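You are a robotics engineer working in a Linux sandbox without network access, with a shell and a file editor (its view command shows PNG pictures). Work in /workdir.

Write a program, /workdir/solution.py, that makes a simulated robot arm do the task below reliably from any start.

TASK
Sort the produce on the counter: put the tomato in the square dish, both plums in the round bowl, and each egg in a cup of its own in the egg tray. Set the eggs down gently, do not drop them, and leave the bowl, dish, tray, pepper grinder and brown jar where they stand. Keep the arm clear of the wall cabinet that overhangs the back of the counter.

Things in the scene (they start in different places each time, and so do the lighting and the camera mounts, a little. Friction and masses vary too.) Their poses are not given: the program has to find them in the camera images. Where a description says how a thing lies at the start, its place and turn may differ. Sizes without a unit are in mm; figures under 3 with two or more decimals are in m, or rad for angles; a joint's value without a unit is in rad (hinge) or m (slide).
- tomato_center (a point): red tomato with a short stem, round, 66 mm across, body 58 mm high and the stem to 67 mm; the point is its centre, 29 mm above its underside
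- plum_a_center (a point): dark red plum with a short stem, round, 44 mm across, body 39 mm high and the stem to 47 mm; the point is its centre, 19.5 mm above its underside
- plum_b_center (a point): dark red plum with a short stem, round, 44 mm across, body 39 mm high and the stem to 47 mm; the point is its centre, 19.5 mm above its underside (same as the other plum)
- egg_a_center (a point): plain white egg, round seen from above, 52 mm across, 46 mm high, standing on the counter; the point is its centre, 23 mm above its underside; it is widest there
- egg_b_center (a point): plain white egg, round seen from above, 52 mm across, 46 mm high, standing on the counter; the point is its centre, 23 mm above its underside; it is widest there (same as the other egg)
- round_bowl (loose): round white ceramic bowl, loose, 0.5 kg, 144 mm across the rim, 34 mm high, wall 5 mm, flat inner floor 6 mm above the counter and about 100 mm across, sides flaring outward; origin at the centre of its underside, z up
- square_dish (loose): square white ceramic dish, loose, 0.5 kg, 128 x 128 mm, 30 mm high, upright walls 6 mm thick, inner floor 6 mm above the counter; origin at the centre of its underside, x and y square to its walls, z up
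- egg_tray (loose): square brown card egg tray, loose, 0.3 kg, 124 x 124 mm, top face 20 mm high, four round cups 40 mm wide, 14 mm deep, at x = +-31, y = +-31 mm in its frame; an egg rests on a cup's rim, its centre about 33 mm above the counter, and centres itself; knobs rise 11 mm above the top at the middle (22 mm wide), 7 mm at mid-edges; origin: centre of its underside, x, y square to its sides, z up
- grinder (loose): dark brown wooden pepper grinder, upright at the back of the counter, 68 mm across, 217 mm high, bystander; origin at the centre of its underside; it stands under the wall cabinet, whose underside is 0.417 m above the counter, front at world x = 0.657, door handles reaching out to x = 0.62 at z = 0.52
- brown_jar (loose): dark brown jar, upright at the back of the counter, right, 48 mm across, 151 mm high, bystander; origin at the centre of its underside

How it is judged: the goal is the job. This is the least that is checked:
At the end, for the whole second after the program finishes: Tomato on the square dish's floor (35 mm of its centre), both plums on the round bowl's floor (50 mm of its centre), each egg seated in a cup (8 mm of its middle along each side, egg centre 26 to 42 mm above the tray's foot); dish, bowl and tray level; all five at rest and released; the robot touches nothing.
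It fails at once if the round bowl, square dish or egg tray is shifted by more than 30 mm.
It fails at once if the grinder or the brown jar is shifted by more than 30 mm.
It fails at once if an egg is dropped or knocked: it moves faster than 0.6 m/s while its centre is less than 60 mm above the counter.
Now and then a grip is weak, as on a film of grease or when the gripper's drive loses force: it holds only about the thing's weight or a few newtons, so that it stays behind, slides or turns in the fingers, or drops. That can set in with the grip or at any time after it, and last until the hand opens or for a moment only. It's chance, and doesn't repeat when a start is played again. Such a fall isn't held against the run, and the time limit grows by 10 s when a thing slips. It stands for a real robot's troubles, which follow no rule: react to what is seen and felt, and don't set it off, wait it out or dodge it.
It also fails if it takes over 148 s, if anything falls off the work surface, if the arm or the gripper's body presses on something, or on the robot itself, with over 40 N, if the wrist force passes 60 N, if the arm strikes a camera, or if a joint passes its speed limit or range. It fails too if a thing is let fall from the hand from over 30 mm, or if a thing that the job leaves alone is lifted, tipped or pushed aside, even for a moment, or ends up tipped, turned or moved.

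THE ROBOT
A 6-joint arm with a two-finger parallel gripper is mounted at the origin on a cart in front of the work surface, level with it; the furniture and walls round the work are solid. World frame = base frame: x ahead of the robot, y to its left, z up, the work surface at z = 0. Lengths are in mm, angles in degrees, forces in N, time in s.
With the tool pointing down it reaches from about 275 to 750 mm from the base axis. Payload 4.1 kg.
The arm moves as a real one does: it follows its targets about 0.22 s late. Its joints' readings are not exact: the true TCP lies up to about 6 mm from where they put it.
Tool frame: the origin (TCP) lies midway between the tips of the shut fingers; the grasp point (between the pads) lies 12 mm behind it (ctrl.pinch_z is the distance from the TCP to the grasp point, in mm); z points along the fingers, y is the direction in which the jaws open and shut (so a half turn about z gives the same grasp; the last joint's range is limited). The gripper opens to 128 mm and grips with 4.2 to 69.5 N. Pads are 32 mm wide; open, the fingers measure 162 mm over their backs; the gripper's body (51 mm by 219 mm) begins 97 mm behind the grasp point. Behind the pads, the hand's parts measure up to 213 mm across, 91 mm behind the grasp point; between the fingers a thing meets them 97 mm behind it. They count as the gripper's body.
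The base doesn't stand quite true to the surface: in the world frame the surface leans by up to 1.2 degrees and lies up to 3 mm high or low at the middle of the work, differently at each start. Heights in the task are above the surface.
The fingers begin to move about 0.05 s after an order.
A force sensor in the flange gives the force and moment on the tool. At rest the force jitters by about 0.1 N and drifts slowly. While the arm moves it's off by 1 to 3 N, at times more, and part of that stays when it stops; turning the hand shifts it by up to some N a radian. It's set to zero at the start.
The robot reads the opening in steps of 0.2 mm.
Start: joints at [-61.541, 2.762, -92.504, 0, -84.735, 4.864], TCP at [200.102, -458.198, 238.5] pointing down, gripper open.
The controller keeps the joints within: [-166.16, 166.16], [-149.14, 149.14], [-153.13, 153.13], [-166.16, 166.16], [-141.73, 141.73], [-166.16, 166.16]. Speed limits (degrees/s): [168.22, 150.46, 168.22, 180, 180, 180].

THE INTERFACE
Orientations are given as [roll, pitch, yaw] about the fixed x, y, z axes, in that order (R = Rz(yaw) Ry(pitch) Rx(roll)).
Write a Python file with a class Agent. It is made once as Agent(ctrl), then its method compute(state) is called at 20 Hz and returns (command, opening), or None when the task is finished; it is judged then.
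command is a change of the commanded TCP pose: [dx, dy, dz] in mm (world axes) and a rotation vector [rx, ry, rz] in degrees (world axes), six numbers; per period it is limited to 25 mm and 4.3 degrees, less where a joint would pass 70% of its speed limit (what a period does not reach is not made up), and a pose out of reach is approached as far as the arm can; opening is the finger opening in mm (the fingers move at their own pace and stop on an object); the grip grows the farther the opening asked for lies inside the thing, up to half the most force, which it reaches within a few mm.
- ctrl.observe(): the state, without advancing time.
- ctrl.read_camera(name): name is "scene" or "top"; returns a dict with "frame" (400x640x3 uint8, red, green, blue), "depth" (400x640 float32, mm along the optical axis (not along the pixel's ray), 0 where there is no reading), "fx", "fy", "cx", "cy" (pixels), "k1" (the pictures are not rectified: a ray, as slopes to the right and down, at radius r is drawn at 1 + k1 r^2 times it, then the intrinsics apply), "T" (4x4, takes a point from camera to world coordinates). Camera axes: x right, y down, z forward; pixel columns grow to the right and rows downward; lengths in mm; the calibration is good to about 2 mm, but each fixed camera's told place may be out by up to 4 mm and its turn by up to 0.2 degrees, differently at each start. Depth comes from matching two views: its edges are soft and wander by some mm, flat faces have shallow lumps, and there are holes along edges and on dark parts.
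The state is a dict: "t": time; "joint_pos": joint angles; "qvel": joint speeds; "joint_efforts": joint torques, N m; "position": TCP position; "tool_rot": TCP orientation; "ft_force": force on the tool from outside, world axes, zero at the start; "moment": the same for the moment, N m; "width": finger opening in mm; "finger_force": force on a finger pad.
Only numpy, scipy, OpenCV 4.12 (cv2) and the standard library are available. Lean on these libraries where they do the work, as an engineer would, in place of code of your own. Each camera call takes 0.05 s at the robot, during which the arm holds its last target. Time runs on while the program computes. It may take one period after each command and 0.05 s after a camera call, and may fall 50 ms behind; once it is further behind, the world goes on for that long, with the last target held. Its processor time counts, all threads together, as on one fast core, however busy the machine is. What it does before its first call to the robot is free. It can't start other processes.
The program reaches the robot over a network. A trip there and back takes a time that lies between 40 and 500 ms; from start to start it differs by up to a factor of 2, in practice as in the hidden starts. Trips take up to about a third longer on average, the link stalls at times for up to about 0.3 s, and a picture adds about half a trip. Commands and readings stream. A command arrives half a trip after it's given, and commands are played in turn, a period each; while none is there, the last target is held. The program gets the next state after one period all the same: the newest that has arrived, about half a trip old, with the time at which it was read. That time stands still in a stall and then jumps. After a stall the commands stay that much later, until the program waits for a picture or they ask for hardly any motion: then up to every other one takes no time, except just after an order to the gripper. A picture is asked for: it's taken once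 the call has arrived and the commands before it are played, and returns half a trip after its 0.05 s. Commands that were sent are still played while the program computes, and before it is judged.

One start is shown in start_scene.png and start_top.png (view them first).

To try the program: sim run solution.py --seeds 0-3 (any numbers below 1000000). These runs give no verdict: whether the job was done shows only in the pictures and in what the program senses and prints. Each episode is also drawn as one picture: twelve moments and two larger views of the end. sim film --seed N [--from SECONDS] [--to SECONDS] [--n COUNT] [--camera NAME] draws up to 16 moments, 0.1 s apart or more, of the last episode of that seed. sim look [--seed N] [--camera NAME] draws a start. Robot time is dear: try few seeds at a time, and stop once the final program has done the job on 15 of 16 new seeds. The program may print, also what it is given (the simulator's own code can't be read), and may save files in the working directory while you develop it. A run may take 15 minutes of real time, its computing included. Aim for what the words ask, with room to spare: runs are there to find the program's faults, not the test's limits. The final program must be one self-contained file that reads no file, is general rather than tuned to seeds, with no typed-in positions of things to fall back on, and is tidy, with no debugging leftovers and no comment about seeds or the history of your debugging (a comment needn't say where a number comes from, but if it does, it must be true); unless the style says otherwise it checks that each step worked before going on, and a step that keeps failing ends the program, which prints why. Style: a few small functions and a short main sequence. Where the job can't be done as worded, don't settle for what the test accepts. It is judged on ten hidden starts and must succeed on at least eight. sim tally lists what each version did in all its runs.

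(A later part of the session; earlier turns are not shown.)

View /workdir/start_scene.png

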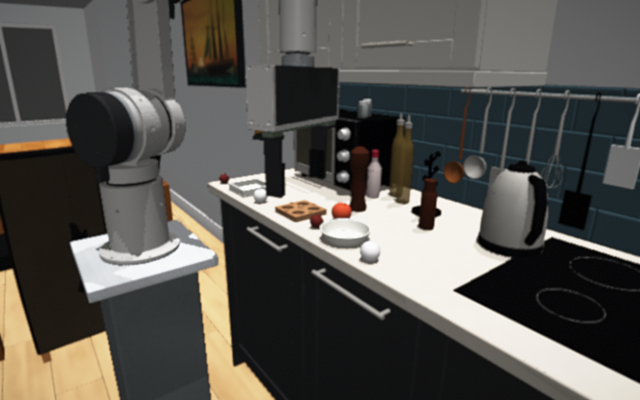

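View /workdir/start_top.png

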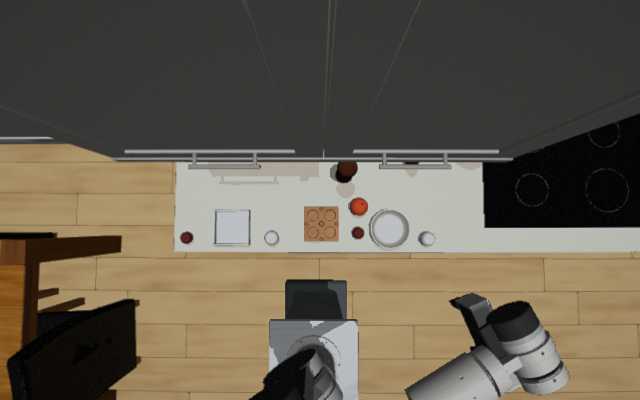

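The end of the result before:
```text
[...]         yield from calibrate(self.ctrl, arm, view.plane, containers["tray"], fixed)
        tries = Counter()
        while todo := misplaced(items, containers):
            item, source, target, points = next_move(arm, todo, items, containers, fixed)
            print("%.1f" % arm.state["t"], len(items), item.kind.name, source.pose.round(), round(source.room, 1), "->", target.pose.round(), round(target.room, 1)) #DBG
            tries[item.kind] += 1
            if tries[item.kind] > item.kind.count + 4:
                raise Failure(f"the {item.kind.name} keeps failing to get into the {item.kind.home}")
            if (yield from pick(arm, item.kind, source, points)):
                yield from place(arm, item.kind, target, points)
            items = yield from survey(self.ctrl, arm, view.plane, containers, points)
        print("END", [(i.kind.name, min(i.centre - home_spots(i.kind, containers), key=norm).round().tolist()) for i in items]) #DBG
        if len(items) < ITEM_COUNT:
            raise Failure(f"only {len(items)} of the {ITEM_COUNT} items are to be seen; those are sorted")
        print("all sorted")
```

```bash
cd /workdir; cp solution.py with_prints.py; sed -i '/#DBG/d' solution.py; python3 - <<'E'
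s=open('solution.py').read()
def rep(a,b):
    global s
    assert s.count(a)==1,a
    s=s.replace(a,b)
rep('"tray", 10)','"tray", 12)')
rep("source.room > ROOMY and","source.room > 7 and")
rep("        yield from travel(arm, goal, points, CARRY // 2, height, arm.empty)","        if norm(goal[:2] - arm.pose[:2]) > 1:\n            yield from travel(arm, goal, points, CARRY // 2, height, arm.empty)")
rep("        yield from arm.lower(goal[2] + (10 if hold.room > -2 else 30), 60, arm.empty)","        standoff = 10 if hold.room > -2 else 30\n        yield from arm.lower(min(goal[2] + standoff, arm.pose[2]), 60, arm.empty)")
rep("counter) unless called world. Whatever","counter), poses add the hand's yaw. Whatever")
rep("REACH_SCALE = 1.009 #","REACH_SCALE = 1.009     #")
rep('''        matches = [(*best_match(image, ndimage.gaussian_filter(np.interp(r, radii, profile), 1.5), r < radii[-1] + 8), a)
                   for a, r in shapes.items()]
''','''        matches = []
        for angle, r in shapes.items():
            template = ndimage.gaussian_filter(np.interp(r, radii, profile), 1.5)
            matches.append((*best_match(image, template, r < radii[-1] + 8), angle))
''')
rep('''    for kind in KINDS:
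        for _ in range(kind.count):
            r = norm(patch(40))
            likeness, xy = best_match(images[kind] & free, np.clip((kind.radius + 3 - r) / 10, 0, 1), r < kind.radius + 6)
''','''    r = norm(patch(40))
    for kind in KINDS:
        disc = np.clip((kind.radius + 3 - r) / 10, 0, 1)
        for _ in range(kind.count):
            likeness, xy = best_match(images[kind] & free, disc, r < kind.radius + 6)
''')
rep("box.angle), h) for name","box.angle), h)\n              for name")
rep("[0, 2] for item in items]","[0, 2]\n              for item in items]")
rep("def plan_pick(item, points):\n",'def plan_pick(item, points):\n    """The hold with the most room both inside and outside the fingers."""\n')
rep("def home_spots(kind, containers):\n",'def home_spots(kind, containers):\n    """Where the centre of an item of that kind may be put."""\n')
open('solution.py','w').write(s)
E
awk 'length>120' solution.py; sim run solution.py --seeds 100-107
```

```text
seed 100: ran (93.37 s, 1.82 s of it while the program computed)
  peaks (forces smoothed over 0.04 s; joint_speed as a share of its limit): {'wrist_N': 20.14, 'joint_speed': 0.45}
  printed:
    all sorted
seed 101: ran (91.04 s, 1.88 s of it while the program computed)
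  peaks (forces smoothed over 0.04 s; joint_speed as a share of its limit): {'wrist_N': 20.24, 'joint_speed': 0.41}
  printed:
    all sorted
seed 102: ran (86.83 s, 1.8 s of it while the program computed)
  peaks (forces smoothed over 0.04 s; joint_speed as a share of its limit): {'wrist_N': 20.2, 'joint_speed': 0.44}
  printed:
    all sorted
seed 103: ran (95.41 s, 2.14 s of it while the program computed)
  peaks (forces smoothed over 0.04 s; joint_speed as a share of its limit): {'wrist_N': 19.64, 'joint_speed': 0.43}
  printed:
    the grip on the plum is failing: setting it down at the nearest free place
    all sorted
seed 104: ran (92.24 s, 1.88 s of it while the program computed)
  peaks (forces smoothed over 0.04 s; joint_speed as a share of its limit): {'wrist_N': 21.32, 'joint_speed': 0.47}
  printed:
    all sorted
seed 105: ran (86.57 s, 1.77 s of it while the program computed)
  peaks (forces smoothed over 0.04 s; joint_speed as a share of its limit): {'wrist_N': 18.03, 'joint_speed': 0.53}
  printed:
    all sorted
seed 106: ran (89.64 s, 2.08 s of it while the program computed)
  peaks (forces smoothed over 0.04 s; joint_speed as a share of its limit): {'wrist_N': 21.12, 'joint_speed': 0.46}
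  printed:
    all sorted
seed 107: ran (90.73 s, 1.93 s of it while the program computed)
  peaks (forces smoothed over 0.04 s; joint_speed as a share of its limit): {'wrist_N': 19.29, 'joint_speed': 0.37}
  printed:
    all sorted
seed 100 drawn, picture: /workdir/pics/film_55_100.png
seed 101 drawn, picture: /workdir/pics/film_55_101.png
seed 102 drawn, picture: /workdir/pics/film_55_102.png
seed 103 drawn, picture: /workdir/pics/film_55_103.png
seed 104 drawn, picture: /workdir/pics/film_55_104.png
seed 105 drawn, picture: /workdir/pics/film_55_105.png
seed 106 drawn, picture: /workdir/pics/film_55_106.png
seed 107 drawn, picture: /workdir/pics/film_55_107.png
8 run
```

```bash
cd /workdir; sim run solution.py --seeds 108-115 | grep -v drawn; python3 - <<'E'
import cv2,glob,numpy as np
for n,rg in(('r',range(100,108)),('d',range(108,116))):
    R=[]
    for s in rg:
        im=cv2.imread(glob.glob(f'pics/film_*_{s}.png')[-1])
        a=cv2.resize(np.hstack([im[845:975,130:500],im[830:990,770:1060][20:150]]),None,fx=2,fy=2,interpolation=cv2.INTER_CUBIC)
        cv2.putText(a,str(s),(5,25),0,.8,(0,0,255),2);R.append(a)
    cv2.imwrite(n+'.png',np.vstack(R))
E
```

View /workdir/r.png

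View /workdir/d.png

```text
seed 108: ran (104.85 s, 1.8 s of it while the program computed)
  peaks (forces smoothed over 0.04 s; joint_speed as a share of its limit): {'wrist_N': 22.27, 'joint_speed': 0.46}
  printed:
    the grip on the tomato is failing: setting it down at the nearest free place
    all sorted
seed 109: ran (103.15 s, 1.98 s of it while the program computed)
  peaks (forces smoothed over 0.04 s; joint_speed as a share of its limit): {'wrist_N': 23.68, 'joint_speed': 0.36}
  printed:
    the grip on the egg is failing: setting it down at the nearest free place
    all sorted
seed 110: ran (91.05 s, 1.65 s of it while the program computed)
  peaks (forces smoothed over 0.04 s; joint_speed as a share of its limit): {'wrist_N': 13.73, 'joint_speed': 0.44}
  printed:
    all sorted
seed 111: ran (109.74 s, 2.06 s of it while the program computed)
  peaks (forces smoothed over 0.04 s; joint_speed as a share of its limit): {'wrist_N': 23.11, 'joint_speed': 0.42}
  printed:
    the grip on the egg is failing: setting it down at the nearest free place
    all sorted
seed 112: ran (85.74 s, 1.76 s of it while the program computed)
  peaks (forces smoothed over 0.04 s; joint_speed as a share of its limit): {'wrist_N': 21.98, 'joint_speed': 0.43}
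  printed:
    all sorted
seed 113: ran (82.48 s, 1.87 s of it while the program computed)
  peaks (forces smoothed over 0.04 s; joint_speed as a share of its limit): {'wrist_N': 20.65, 'joint_speed': 0.45}
  printed:
    all sorted
seed 114: ran (112.92 s, 2.15 s of it while the program computed)
  peaks (forces smoothed over 0.04 s; joint_speed as a share of its limit): {'wrist_N': 19.49, 'joint_speed': 0.43}
  printed:
    the grip on the egg is failing: setting it down at the nearest free place
    the grip on the egg is failing: setting it down at the nearest free place
    all sorted
seed 115: ran (100.45 s, 1.68 s of it while the program computed)
  peaks (forces smoothed over 0.04 s; joint_speed as a share of its limit): {'wrist_N': 16.62, 'joint_speed': 0.47}
  printed:
    the grip on the plum is failing: setting it down at the nearest free place
    all sorted
8 run
```

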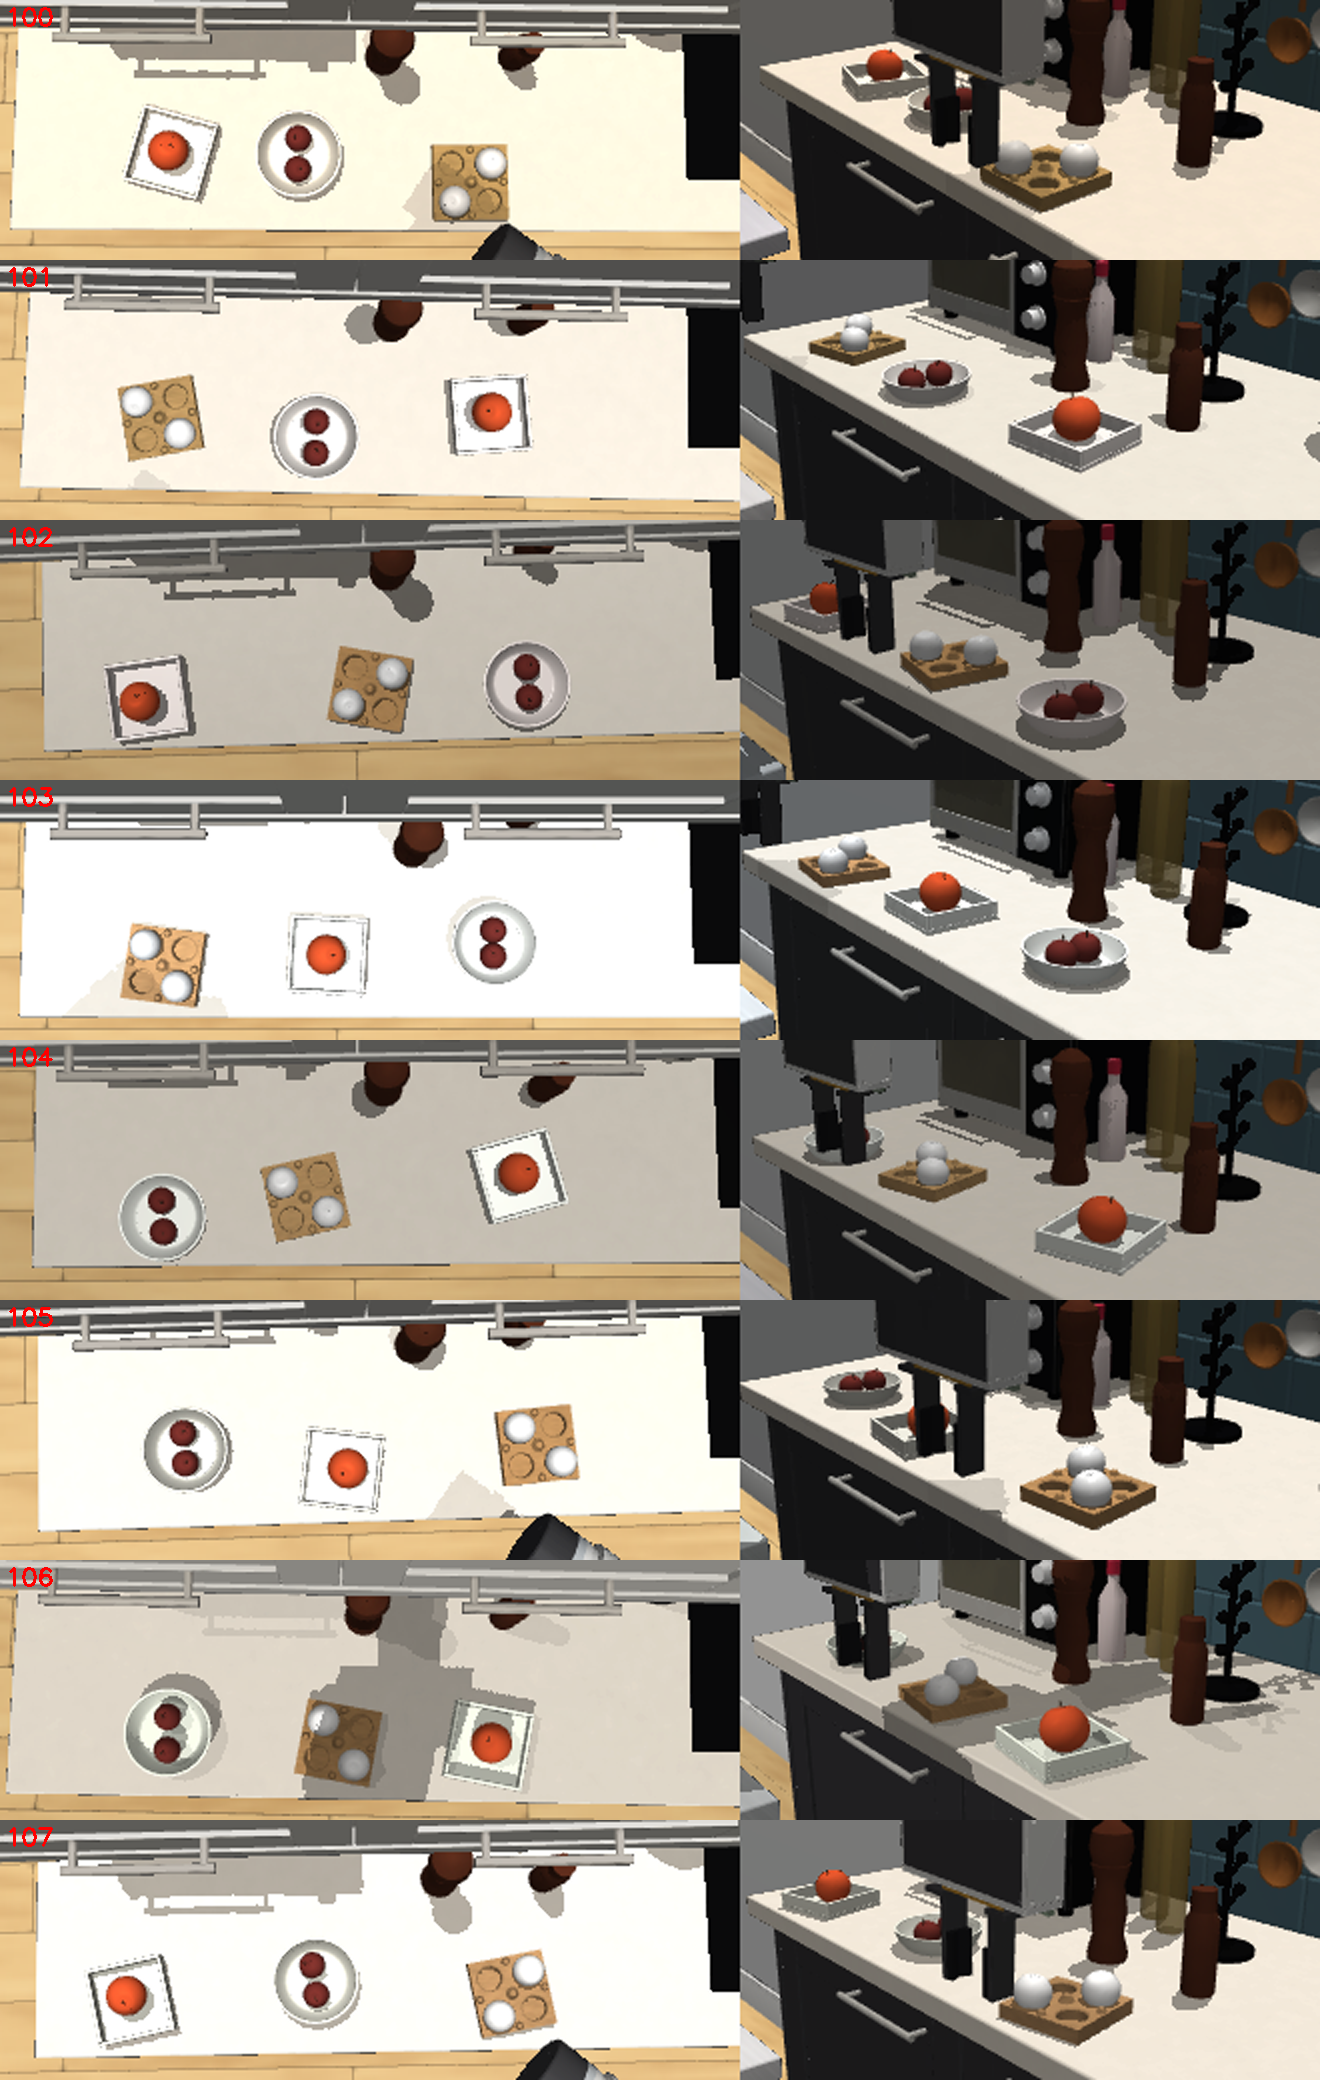

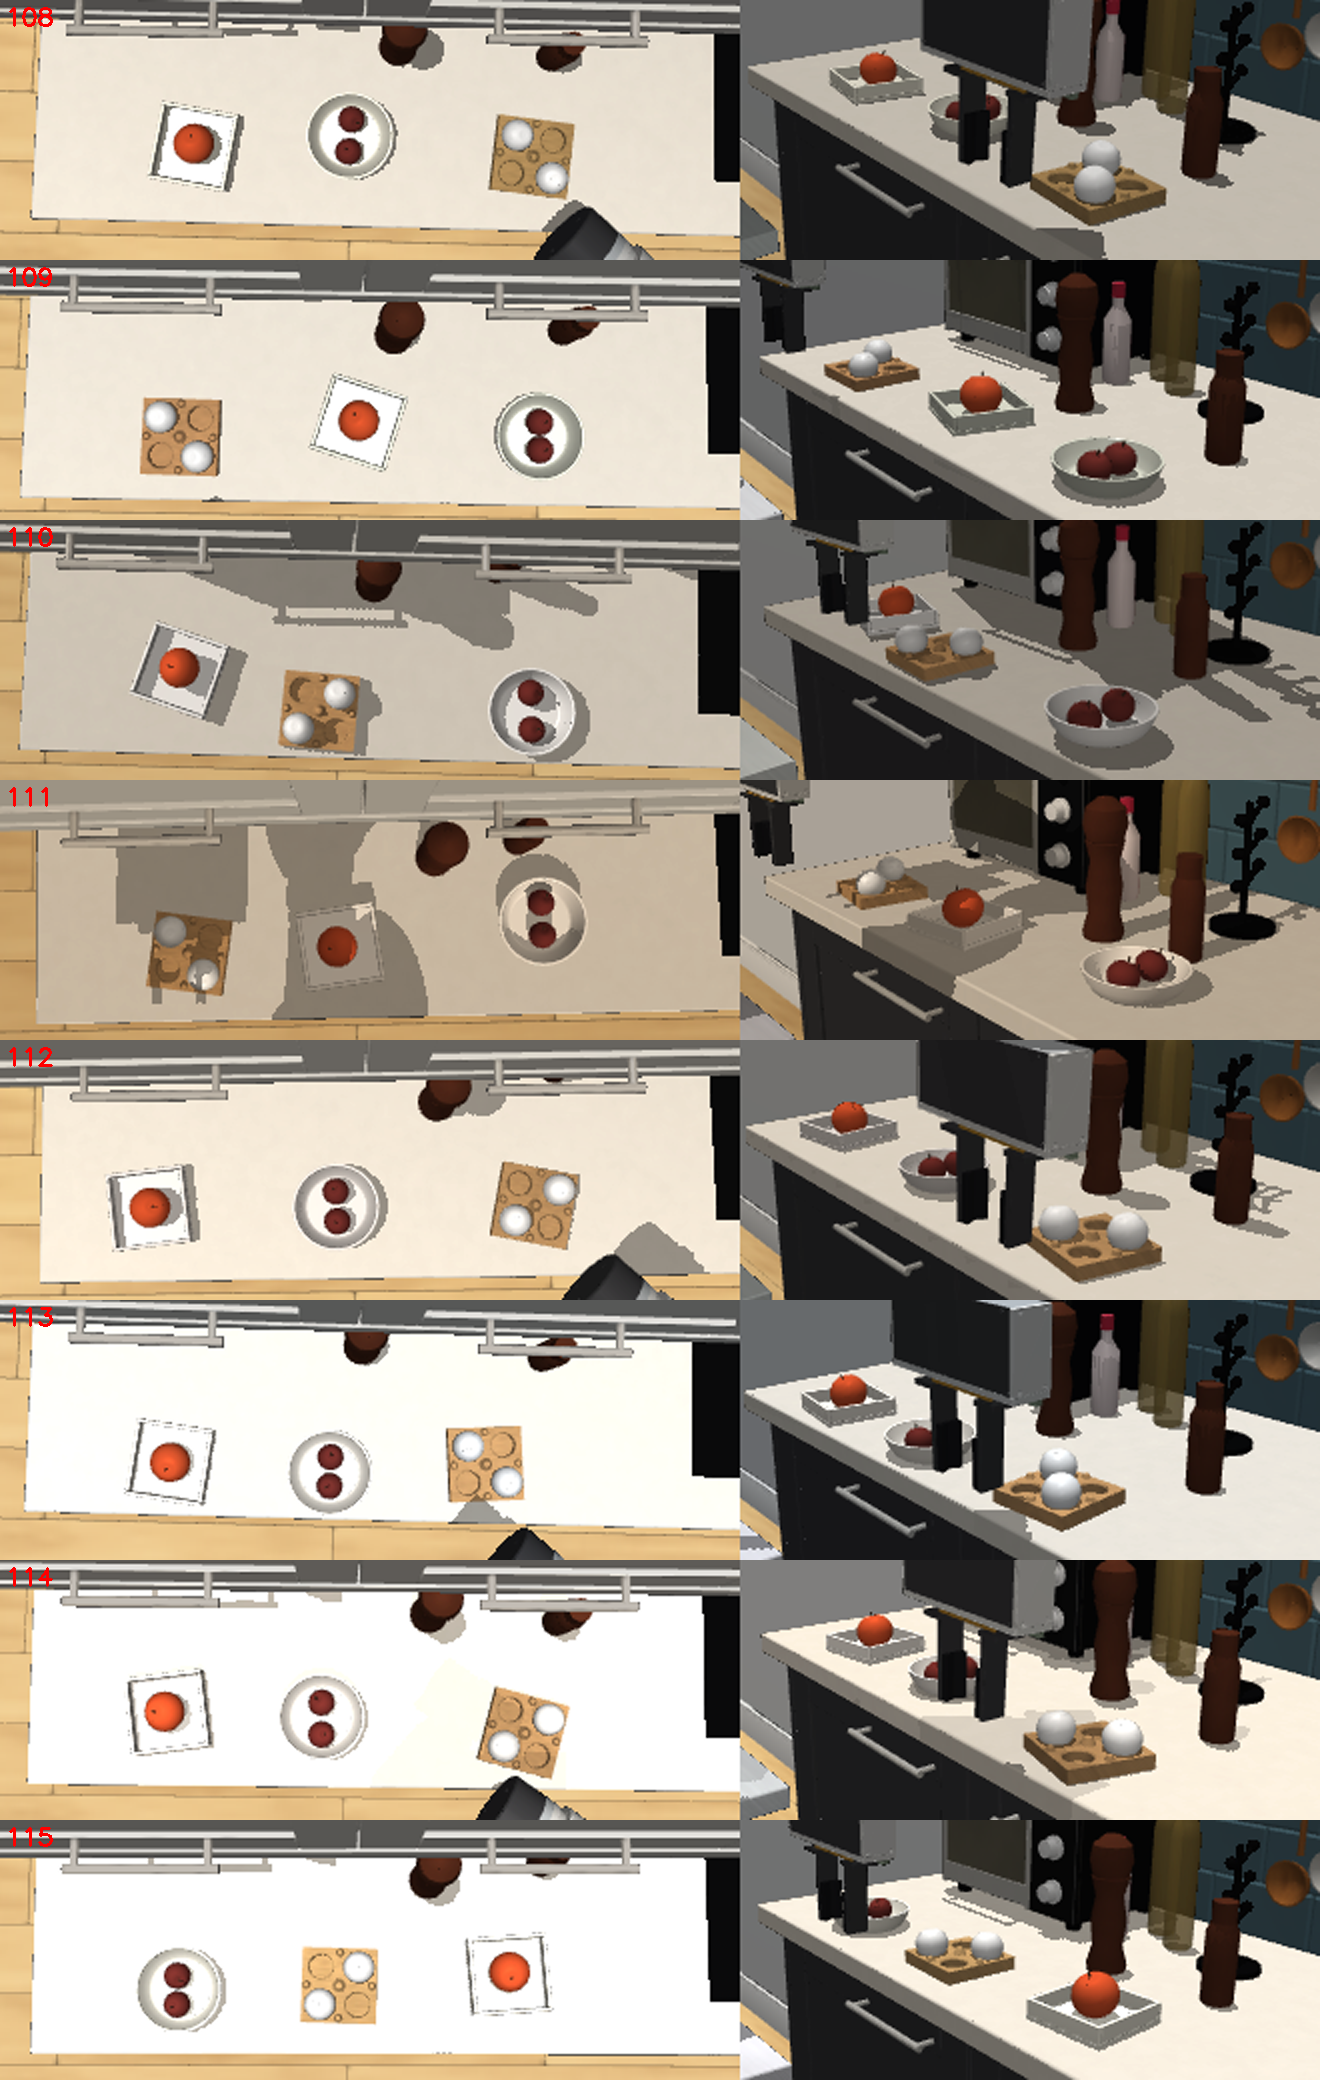

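```bash
cd /workdir; python3 - <<'E'
import cv2,glob,numpy as np
R=[]
for s in range(100,116):
    im=cv2.imread(glob.glob(f'pics/film_*_{s}.png')[-1]).astype(int)
    d=np.clip(128+(im[450:675,900:1200]-im[:225,:300]),0,255).astype('uint8')[80:165,80:230]
    R.append(cv2.resize(d,None,fx=3,fy=3,interpolation=0))
cv2.imwrite('r.png',np.vstack([np.hstack(R[i:i+4]) for i in range(0,16,4)]))
E
sim tally | tail -30; grep -n -E "DBG|seed|open\(" solution.py; wc -l solution.py
```

View /workdir/r.png

```text
versions 1-1: 8 runs
version 2, exp.py: 2 runs, on seeds 0-1; peak wrist force 45 N, highest fall 0 mm, largest shift of a thing to be left alone 0 mm
version 3, exp.py: 1 runs, on seeds 2; peak wrist force 2 N, highest fall 0 mm, largest shift of a thing to be left alone 0 mm
version 4, dbg.py: 3 runs, on seeds 0-2; peak wrist force 24 N, highest fall 4 mm, largest shift of a thing to be left alone 4 mm
version 5, dbg.py: 8 runs, on seeds 3-10; peak wrist force 60 N, highest fall 0 mm, largest shift of a thing to be left alone 5 mm
version 6, exp.py: 8 runs, on seeds 1-8; peak wrist force 9 N, highest fall 0 mm, largest shift of a thing to be left alone 0 mm
version 7, dbg.py: 8 runs, on seeds 1-8; peak wrist force 23 N, highest fall 0 mm, largest shift of a thing to be left alone 3 mm
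version 8, inj.py: 3 runs, on seeds 11-13; peak wrist force 61 N, highest fall 0 mm, largest shift of a thing to be left alone 0 mm
version 9, inj.py: 3 runs, on seeds 14-16; peak wrist force 21 N, highest fall 1003 mm, largest shift of a thing to be left alone 2 mm
version 10, inj.py: 1 runs, on seeds 12; peak wrist force 20 N, highest fall 0 mm, largest shift of a thing to be left alone 1 mm
version 11, inj.py: 1 runs, on seeds 13; peak wrist force 17 N, highest fall 2 mm, largest shift of a thing to be left alone 5 mm
version 12, inj.py: 1 runs, on seeds 14; peak wrist force 15 N, highest fall 0 mm, largest shift of a thing to be left alone 2 mm
version 13, solution.py as it stands: 16 runs, on seeds 100-115; peak wrist force 24 N, highest fall 0 mm, largest shift of a thing to be left alone 3 mm
550 solution.py
```

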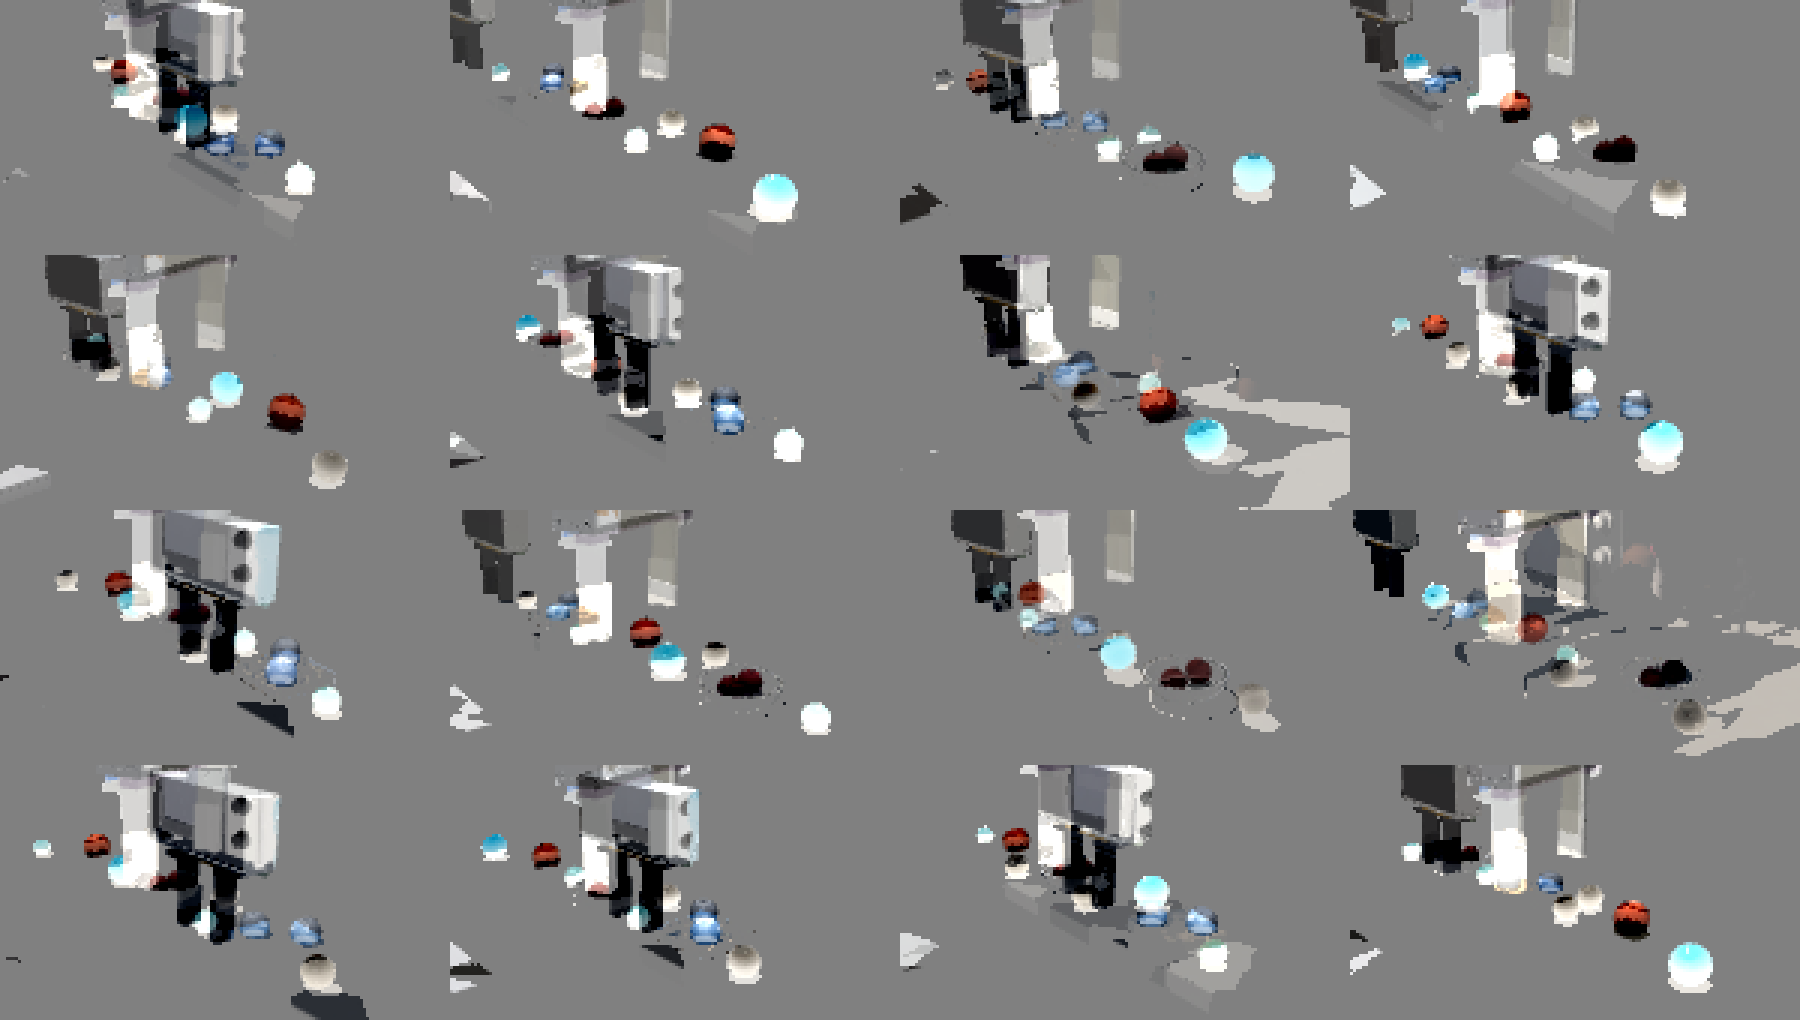

